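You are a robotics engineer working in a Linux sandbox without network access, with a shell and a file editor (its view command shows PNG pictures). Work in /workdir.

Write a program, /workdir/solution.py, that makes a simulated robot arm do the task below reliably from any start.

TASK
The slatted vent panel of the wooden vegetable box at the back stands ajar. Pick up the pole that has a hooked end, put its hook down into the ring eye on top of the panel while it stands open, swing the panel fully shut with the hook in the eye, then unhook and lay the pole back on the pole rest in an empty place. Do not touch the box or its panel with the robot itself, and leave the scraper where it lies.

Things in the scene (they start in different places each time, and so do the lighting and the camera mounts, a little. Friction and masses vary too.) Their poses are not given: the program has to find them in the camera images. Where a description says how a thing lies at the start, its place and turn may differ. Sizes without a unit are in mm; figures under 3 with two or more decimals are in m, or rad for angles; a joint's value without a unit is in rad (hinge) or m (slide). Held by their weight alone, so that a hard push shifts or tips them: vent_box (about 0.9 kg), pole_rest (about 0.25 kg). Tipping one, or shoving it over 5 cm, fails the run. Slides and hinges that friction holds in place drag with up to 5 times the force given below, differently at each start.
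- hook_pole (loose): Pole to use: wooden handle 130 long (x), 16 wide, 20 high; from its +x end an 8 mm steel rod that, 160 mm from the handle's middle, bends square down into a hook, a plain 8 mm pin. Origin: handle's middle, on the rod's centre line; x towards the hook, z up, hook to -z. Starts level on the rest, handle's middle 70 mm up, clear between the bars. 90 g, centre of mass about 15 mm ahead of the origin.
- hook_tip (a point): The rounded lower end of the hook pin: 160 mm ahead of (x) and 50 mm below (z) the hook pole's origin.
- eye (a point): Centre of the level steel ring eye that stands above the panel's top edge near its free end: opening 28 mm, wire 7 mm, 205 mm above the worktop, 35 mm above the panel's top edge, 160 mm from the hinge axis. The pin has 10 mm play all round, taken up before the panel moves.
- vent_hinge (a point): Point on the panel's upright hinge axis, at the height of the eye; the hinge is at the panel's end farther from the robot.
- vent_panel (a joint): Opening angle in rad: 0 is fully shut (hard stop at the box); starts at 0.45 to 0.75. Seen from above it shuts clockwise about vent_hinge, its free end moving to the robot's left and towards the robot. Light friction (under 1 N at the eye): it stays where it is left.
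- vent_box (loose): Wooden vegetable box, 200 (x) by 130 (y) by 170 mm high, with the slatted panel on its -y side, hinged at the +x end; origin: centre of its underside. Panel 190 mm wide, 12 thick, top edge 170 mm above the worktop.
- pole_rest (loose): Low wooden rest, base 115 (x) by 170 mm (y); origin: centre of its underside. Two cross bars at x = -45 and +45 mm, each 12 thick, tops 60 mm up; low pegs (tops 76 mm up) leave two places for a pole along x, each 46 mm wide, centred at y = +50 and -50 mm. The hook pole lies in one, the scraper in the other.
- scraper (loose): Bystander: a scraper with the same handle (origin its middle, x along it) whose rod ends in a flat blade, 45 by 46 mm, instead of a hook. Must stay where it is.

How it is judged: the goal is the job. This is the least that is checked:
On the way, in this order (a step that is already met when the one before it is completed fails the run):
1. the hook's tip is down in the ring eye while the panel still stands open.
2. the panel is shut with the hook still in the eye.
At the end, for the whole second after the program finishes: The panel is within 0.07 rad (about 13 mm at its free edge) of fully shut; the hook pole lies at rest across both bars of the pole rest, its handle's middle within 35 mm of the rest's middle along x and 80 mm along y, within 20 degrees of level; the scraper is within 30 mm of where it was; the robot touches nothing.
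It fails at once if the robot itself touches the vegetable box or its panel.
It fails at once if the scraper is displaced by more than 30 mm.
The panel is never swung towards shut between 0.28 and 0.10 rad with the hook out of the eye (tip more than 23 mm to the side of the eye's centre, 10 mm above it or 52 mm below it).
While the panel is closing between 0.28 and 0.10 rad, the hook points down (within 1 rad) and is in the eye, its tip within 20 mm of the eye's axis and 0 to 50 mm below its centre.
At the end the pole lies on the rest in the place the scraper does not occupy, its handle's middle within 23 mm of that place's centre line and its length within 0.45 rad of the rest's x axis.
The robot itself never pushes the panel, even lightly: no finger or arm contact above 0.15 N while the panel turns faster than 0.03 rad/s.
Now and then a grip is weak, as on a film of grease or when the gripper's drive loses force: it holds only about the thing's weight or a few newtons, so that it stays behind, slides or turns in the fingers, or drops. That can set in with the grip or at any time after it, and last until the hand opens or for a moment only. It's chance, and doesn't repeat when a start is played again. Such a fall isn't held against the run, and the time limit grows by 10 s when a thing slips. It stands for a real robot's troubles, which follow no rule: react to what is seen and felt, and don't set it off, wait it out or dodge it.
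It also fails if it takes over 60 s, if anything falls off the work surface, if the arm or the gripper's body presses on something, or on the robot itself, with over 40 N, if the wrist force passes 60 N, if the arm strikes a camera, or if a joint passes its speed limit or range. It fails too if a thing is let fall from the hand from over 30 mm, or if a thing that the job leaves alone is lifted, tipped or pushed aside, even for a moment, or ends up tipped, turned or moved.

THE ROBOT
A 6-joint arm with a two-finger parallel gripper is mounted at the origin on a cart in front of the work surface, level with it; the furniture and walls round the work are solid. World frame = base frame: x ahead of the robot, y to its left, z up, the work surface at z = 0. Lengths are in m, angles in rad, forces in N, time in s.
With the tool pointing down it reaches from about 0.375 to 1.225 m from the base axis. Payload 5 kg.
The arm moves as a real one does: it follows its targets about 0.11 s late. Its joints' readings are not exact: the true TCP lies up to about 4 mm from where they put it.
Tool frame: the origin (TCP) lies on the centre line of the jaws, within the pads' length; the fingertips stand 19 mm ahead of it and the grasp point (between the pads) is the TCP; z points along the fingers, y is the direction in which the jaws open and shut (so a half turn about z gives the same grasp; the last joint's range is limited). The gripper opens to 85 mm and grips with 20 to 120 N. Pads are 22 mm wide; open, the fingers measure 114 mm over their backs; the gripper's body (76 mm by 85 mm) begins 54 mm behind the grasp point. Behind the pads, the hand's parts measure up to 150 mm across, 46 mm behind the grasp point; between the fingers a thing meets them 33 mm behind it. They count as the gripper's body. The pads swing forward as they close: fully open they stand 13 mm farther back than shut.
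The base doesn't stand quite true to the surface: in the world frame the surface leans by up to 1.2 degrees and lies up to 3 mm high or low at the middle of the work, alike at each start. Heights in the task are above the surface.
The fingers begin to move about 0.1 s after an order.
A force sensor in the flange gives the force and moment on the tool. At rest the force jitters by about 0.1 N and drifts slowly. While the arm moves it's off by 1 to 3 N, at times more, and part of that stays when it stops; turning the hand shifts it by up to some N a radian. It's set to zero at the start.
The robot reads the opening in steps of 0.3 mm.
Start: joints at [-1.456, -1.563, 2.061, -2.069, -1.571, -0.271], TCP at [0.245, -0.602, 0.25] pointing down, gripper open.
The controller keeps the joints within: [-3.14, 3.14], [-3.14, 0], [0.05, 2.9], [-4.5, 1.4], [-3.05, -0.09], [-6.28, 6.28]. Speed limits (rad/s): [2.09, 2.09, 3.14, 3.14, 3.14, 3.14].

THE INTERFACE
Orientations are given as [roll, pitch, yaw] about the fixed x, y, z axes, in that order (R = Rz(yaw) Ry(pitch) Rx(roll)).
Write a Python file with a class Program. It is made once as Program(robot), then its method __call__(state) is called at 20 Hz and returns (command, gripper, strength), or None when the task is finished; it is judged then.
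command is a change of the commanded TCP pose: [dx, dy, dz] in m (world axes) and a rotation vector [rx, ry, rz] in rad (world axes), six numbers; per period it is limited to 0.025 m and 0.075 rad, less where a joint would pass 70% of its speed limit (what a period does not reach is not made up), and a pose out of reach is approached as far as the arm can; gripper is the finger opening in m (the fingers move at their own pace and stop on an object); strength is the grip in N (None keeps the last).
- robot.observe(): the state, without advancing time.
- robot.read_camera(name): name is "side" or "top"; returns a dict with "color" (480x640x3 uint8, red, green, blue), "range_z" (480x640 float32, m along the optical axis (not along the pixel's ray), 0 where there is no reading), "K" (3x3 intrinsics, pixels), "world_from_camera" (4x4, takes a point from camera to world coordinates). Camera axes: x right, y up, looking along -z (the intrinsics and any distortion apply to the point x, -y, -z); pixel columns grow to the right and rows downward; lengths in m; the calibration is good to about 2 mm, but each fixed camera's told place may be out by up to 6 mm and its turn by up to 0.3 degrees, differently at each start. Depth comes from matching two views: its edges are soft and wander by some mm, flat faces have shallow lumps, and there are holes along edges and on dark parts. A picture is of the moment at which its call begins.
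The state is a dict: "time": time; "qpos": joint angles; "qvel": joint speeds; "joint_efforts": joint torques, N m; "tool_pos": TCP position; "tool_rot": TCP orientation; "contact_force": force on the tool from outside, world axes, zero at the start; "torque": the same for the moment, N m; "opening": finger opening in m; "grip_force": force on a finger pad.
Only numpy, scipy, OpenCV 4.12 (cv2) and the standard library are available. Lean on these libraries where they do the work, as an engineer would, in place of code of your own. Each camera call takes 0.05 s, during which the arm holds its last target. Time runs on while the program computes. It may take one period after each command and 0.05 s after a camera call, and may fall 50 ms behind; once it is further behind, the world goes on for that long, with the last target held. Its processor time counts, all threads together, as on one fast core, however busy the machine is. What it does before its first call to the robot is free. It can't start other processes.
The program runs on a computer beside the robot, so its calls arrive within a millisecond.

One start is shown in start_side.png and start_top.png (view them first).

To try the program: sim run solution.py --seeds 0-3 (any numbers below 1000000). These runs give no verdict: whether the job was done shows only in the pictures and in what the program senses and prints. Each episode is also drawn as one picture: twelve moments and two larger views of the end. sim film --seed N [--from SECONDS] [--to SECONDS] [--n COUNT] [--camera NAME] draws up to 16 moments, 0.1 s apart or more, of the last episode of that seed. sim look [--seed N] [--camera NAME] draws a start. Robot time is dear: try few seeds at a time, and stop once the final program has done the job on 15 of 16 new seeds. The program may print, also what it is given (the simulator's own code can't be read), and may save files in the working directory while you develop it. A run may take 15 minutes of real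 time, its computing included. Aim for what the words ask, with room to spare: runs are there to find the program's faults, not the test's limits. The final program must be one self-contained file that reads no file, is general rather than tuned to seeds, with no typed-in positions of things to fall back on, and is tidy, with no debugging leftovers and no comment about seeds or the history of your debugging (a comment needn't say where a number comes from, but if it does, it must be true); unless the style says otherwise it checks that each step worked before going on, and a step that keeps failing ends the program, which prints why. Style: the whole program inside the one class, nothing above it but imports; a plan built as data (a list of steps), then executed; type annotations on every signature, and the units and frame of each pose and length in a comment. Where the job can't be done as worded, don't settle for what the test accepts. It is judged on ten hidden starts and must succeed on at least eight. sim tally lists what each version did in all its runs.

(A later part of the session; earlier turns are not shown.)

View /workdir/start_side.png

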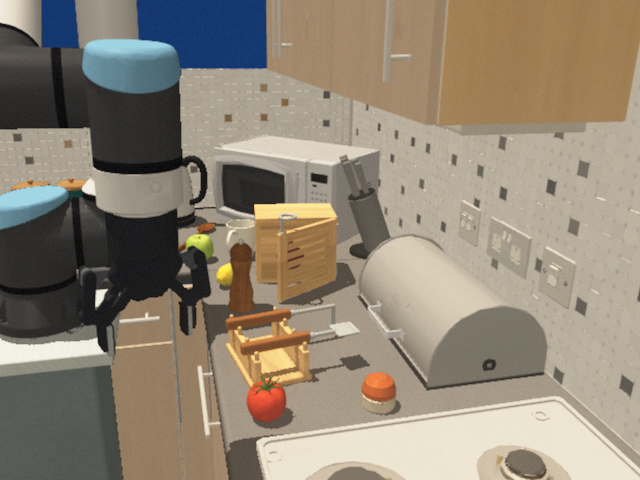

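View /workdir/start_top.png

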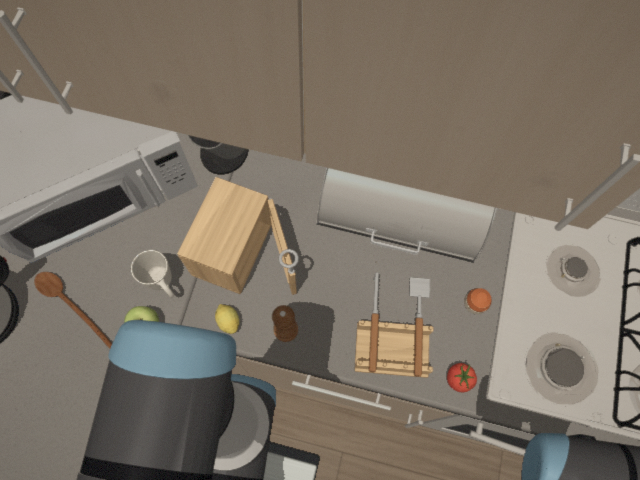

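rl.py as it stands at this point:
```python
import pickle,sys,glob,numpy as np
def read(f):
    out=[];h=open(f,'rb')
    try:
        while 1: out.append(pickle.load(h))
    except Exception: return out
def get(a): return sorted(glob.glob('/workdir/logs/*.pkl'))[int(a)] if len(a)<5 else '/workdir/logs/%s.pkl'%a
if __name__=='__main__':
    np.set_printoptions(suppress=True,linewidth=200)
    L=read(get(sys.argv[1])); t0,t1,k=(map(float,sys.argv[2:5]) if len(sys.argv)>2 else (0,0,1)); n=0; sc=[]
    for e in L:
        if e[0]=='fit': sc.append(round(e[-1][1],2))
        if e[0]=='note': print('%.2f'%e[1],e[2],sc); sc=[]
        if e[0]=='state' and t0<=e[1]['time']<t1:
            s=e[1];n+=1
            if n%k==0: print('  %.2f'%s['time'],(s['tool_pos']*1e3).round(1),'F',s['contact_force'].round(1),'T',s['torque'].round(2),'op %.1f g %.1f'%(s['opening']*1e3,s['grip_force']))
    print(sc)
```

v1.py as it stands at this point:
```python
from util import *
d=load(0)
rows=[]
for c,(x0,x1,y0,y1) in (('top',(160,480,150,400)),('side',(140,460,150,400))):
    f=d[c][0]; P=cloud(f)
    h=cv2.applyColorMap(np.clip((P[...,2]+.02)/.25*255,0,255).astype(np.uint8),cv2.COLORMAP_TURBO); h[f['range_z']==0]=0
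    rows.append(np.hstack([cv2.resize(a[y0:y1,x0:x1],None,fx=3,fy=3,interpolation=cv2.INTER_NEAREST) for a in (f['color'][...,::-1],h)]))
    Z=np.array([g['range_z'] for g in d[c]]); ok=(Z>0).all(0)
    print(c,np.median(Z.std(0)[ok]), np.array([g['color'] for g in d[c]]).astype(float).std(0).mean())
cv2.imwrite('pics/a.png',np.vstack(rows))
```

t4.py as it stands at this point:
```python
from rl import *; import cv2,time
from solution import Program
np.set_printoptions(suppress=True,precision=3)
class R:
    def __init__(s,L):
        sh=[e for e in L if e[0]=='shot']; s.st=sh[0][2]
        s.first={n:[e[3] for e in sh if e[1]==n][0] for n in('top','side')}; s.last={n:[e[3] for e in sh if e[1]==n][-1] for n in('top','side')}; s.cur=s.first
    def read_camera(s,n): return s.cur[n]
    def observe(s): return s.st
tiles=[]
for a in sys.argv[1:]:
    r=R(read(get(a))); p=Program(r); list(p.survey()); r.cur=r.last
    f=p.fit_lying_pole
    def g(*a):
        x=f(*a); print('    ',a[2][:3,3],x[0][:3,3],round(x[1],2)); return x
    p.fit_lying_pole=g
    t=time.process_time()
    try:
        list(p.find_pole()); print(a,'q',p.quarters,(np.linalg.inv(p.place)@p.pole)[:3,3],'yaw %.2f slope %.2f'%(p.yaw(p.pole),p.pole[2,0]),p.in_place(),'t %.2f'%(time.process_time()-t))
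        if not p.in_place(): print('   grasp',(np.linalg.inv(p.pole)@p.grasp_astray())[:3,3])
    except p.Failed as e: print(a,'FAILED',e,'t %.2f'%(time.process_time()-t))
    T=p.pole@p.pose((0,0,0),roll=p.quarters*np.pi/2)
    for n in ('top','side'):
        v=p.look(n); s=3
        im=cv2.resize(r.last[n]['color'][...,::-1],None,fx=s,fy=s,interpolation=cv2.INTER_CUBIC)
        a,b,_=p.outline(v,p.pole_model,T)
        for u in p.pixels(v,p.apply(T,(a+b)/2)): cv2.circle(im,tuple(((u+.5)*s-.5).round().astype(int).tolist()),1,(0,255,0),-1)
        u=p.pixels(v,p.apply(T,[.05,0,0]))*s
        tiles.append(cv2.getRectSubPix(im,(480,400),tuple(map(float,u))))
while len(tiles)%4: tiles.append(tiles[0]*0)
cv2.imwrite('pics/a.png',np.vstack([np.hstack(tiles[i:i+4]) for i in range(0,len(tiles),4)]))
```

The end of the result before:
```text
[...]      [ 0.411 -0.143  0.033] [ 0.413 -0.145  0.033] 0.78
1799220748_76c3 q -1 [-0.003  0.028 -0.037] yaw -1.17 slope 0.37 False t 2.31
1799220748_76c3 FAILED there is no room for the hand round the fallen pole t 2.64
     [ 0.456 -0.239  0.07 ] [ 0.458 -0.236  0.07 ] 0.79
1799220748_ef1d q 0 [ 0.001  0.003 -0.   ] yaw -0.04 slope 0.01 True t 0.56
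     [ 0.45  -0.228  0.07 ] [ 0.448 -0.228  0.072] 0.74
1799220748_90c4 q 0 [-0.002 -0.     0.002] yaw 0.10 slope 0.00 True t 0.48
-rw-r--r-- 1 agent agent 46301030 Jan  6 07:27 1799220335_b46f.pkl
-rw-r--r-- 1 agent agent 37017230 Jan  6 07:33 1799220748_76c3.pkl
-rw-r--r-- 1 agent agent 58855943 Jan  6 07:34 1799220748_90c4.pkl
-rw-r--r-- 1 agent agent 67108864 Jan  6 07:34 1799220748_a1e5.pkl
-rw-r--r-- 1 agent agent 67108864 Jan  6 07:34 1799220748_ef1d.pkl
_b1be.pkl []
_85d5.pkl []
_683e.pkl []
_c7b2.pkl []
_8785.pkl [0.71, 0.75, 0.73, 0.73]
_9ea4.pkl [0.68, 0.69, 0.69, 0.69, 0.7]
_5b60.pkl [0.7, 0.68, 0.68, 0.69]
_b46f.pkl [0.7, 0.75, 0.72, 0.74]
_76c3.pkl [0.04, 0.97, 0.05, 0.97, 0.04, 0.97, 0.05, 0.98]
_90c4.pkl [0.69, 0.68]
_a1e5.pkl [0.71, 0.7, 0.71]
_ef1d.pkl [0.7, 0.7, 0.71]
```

```bash
cd /workdir; sed -i 's/<9e7/<5.5e7/' logwrap.txt; rm logs/17992191* logs/17992192*
(cat solution.py logwrap.txt dropwrap.txt; echo "DROP_WHEN='self.target[2,3]>0.28';LOOK_ONLY=False") > dev.py; sim run dev.py --seeds 15-15 > o1.txt; cat o1.txt
(cat solution.py logwrap.txt dropwrap.txt; echo "DROP_WHEN='self.target[2,3]>0.28 and self.target[1,3]>self.rest[1,3]+0.085';LOOK_ONLY=False") > dev.py; sim run dev.py --seeds 15-17;  python3 -c "
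import cv2,numpy as np,glob,os
f=sorted(glob.glob('pics/film_*'),key=os.path.getmtime)[-4:]; print(f)
cv2.imwrite('pics/a.png',np.vstack([cv2.imread(i)[675:] for i in f]))"
```

View /workdir/pics/a.png

```text
seed 15: ran (60.2 s, 1.7 s of it while the program computed)
  peaks (forces smoothed over 0.04 s; joint_speed as a share of its limit): {'wrist_N': 23.35, 'joint_speed': 0.36}
  printed:
    /workdir/logs/1799221016_59aa.pkl
    drop 6.28 [ 0.428 -0.321  0.244]
    6.6 s, hook in: the grip has gone weak
    6.7 s, lay down: the pole has slipped out of the hand
    9.1 s, check result: the pole does not lie hook down
    21.8 s, check result: the pole does not lie hook down
    34.4 s, check result: the panel is still open
    Done: panel at 0.000 rad, pole -0 mm along and -1 mm across from the middle of its place.
    lie [-0.0004 -0.0014  0.0011]
seed 15 drawn, picture: /workdir/pics/film_38_15.png
1 run
seed 15: ran (16.3 s, 3.95 s of it while the program computed)
  peaks (forces smoothed over 0.04 s; joint_speed as a share of its limit): {'wrist_N': 5.88, 'joint_speed': 0.29}
  printed:
    /workdir/logs/1799221191_88fb.pkl
    drop 7.21 [ 0.424 -0.227  0.286]
    7.6 s, hook in: the grip has gone weak
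    7.9 s, lay down: the pole has slipped out of the hand
    10.7 s, find pole: the pole is not lying anywhere in sight
    11.7 s, find pole: the pole is not lying anywhere in sight
    12.9 s, find pole: the pole is not lying anywhere in sight
    13.9 s, find pole: the pole is not lying anywhere in sight
    Giving up: 'find pole' keeps failing: the pole is not lying anywhere in sight.
    lie [ 0.001  -0.0013  0.0437]
seed 16: ran (21.05 s, 5.6 s of it while the program computed)
  peaks (forces smoothed over 0.04 s; joint_speed as a share of its limit): {'wrist_N': 6.05, 'joint_speed': 0.28}
  printed:
    /workdir/logs/1799221192_5a0f.pkl
    drop 7.21 [ 0.433 -0.18   0.285]
    7.6 s, hook in: the grip has gone weak
    7.9 s, lay down: the pole has slipped out of the hand
    11.9 s, check result: the pole does not lie hook down
    11.9 s, pick up: there is no room for the hand round the fallen pole
    14.7 s, check result: the pole does not lie hook down
    14.7 s, pick up: there is no room for the hand round the fallen pole
    17.1 s, check result: the pole does not lie hook down
    17.1 s, pick up: there is no room for the hand round the fallen pole
    19.6 s, check result: the pole does not lie hook down
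    Giving up: 'check result' keeps failing: the pole does not lie hook down.
    lie [-0.0811  0.2262 -0.0588]
seed 17: ran (17.5 s, 5.05 s of it while the program computed)
  peaks (forces smoothed over 0.04 s; joint_speed as a share of its limit): {'wrist_N': 4.31, 'joint_speed': 0.31}
  printed:
    /workdir/logs/1799221191_ddf1.pkl
    drop 7.28 [ 0.441 -0.189  0.286]
    7.6 s, hook in: the grip has gone weak
    7.9 s, lay down: the pole has slipped out of the hand
    10.7 s, find pole: the pole is not lying anywhere in sight
    12.1 s, find pole: the pole is not lying anywhere in sight
    13.5 s, find pole: the pole is not lying anywhere in sight
    15.0 s, find pole: the pole is not lying anywhere in sight
    Giving up: 'find pole' keeps failing: the pole is not lying anywhere in sight.
    lie [-0.0046  0.0003  0.0416]
seed 15 drawn, picture: /workdir/pics/film_41_15.png
seed 16 drawn, picture: /workdir/pics/film_41_16.png
seed 17 drawn, picture: /workdir/pics/film_41_17.png
3 run
['pics/film_38_15.png', 'pics/film_41_15.png', 'pics/film_41_16.png', 'pics/film_41_17.png']
```

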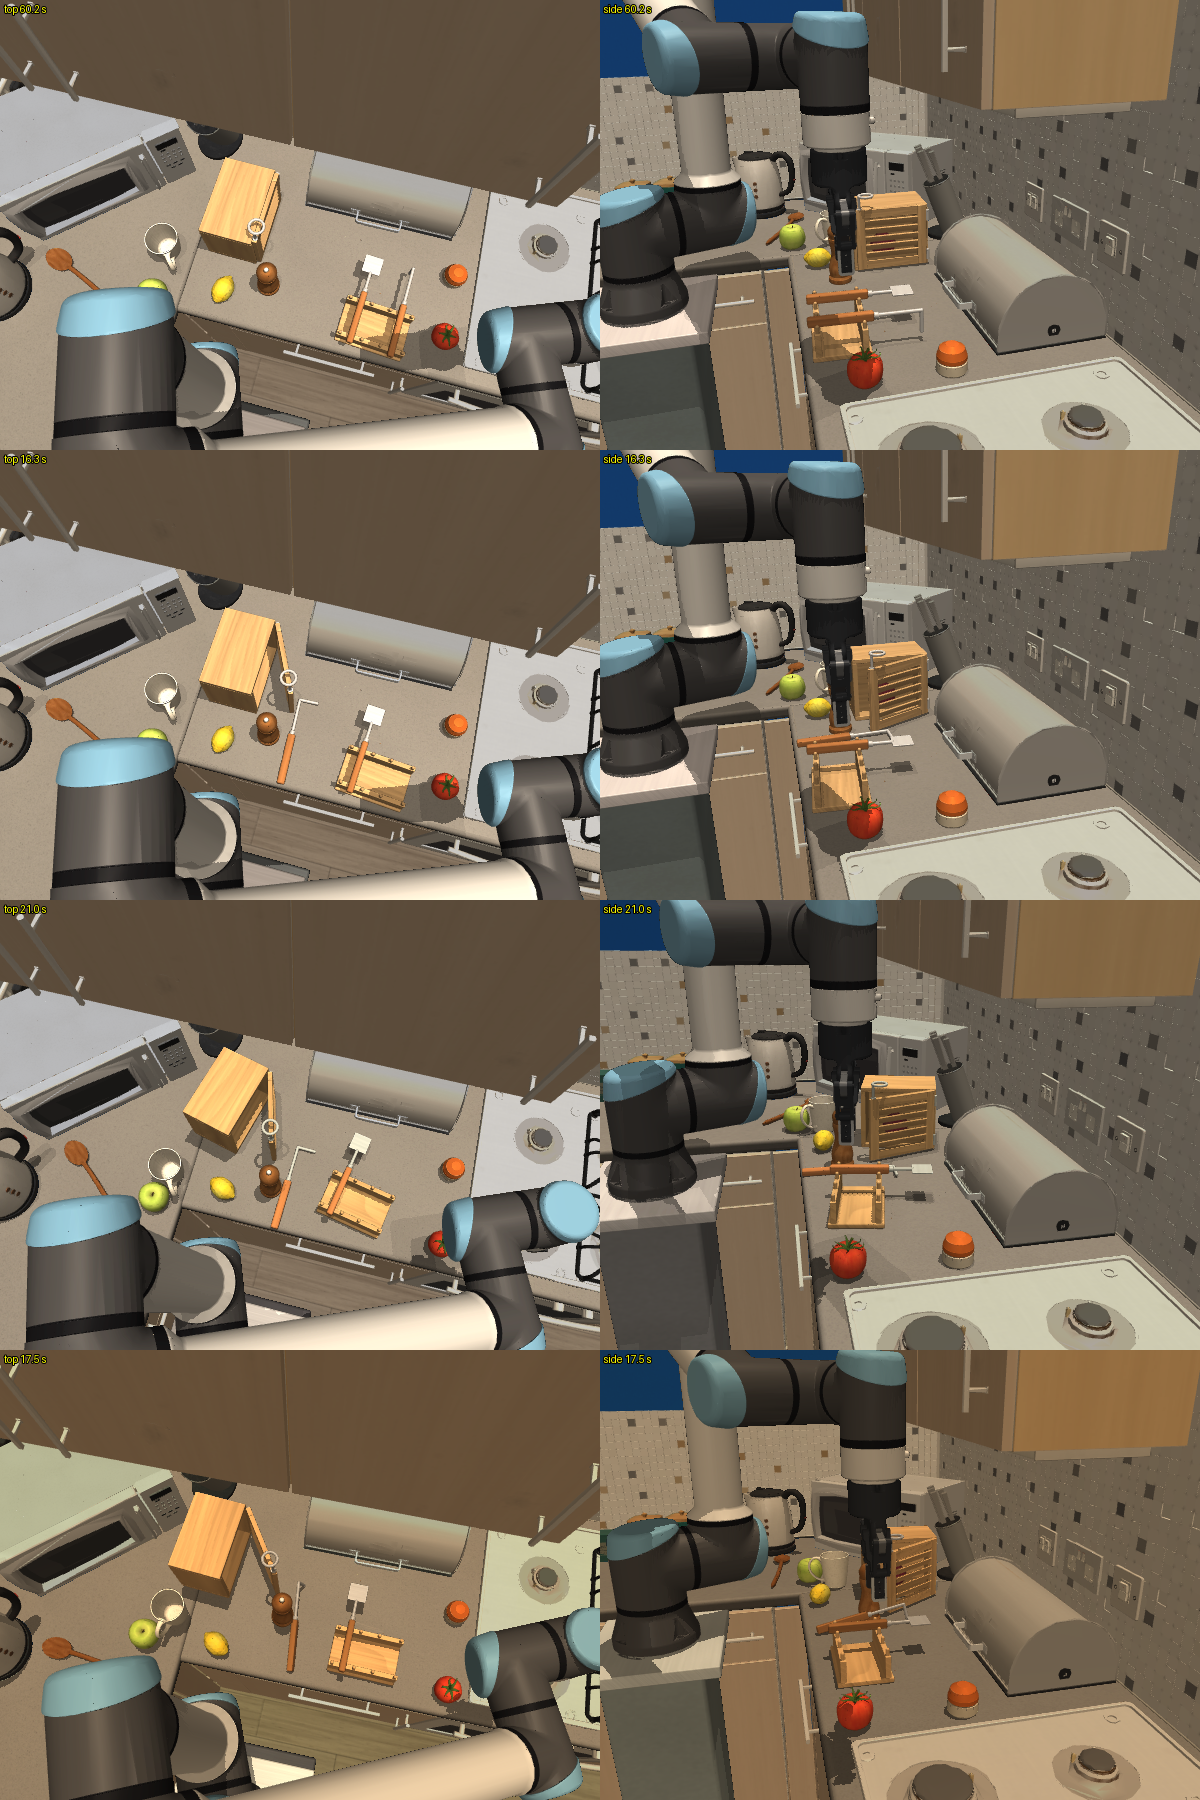

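```bash
cd /workdir; sed -i 's/return s.cur\[n\]/return dict(s.cur[n],range_z=s.cur[n]["range_z"].astype(np.float32))/' t4.py; OMP_NUM_THREADS=1 python3 t4.py -1 -2 -3; for a in -1 -3; do python3 rl.py $a | tail -1 | cut -c1-300; done
```

```text
     [ 0.441 -0.266  0.07 ] [ 0.433 -0.274  0.071] 0.0
     [ 0.396 -0.03   0.014] [ 0.402 -0.028  0.011] 0.7
-1 q -1 [-0.081  0.226 -0.059] yaw -0.05 slope 0.11 False t 2.44
-1 FAILED there is no room for the hand round the fallen pole t 2.73
     [ 0.439 -0.275  0.07 ] [ 0.435 -0.29   0.072] 0.0
     [ 0.448 -0.175  0.068] [ 0.44  -0.174  0.072] 0.0
-2 FAILED the pole is not lying anywhere in sight t 2.48
     [ 0.415 -0.314  0.07 ] [ 0.424 -0.331  0.077] 0.0
-3 FAILED the pole is not lying anywhere in sight t 2.07
[]
[0.46, 0.23, 0.16, 0.16, 0.16, 0.16, 0.1, 0.1, 0.1, 0.1, 0.18, 0.02, 0.46, 0.23, 0.17, 0.17, 0.17, 0.17, 0.14, 0.13, 0.14, 0.13, 0.18, 0.02, 0.46, 0.22, 0.15, 0.15, 0.16, 0.15, 0.16, 0.16, 0.16, 0.16, 0.23, 0.36, 0.47, 0.23, 0.16, 0.16, 0.16, 0.16, 0.11, 0.11, 0.11, 0.1, 0.17, 0.01]
```

```bash
cd /workdir; cat > t5.py <<'E'
import sys; a=sys.argv[1:]; sys.argv=sys.argv[:1]
exec(open('t4.py').read().split('tiles=[]')[0])
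o=[]
for x in a:
    r=R(read(get(x))); p=Program(r); list(p.survey()); r.cur=r.last; top=p.look('top')
    c=(slice(200,420),slice(220,460))
    ims=[cv2.applyColorMap(np.clip(np.nan_to_num(v[c])*255,0,255).astype(np.uint8),cv2.COLORMAP_TURBO) for v in (top.features[...,0],(top.points[...,2]+.02)/.06,p.was_not_brown*1.)]
    o.append(cv2.resize(np.hstack(ims),None,fx=2,fy=2))
cv2.imwrite('pics/a.png',np.vstack(o))
E
python3 t5.py -2 -3
```

View /workdir/pics/a.png

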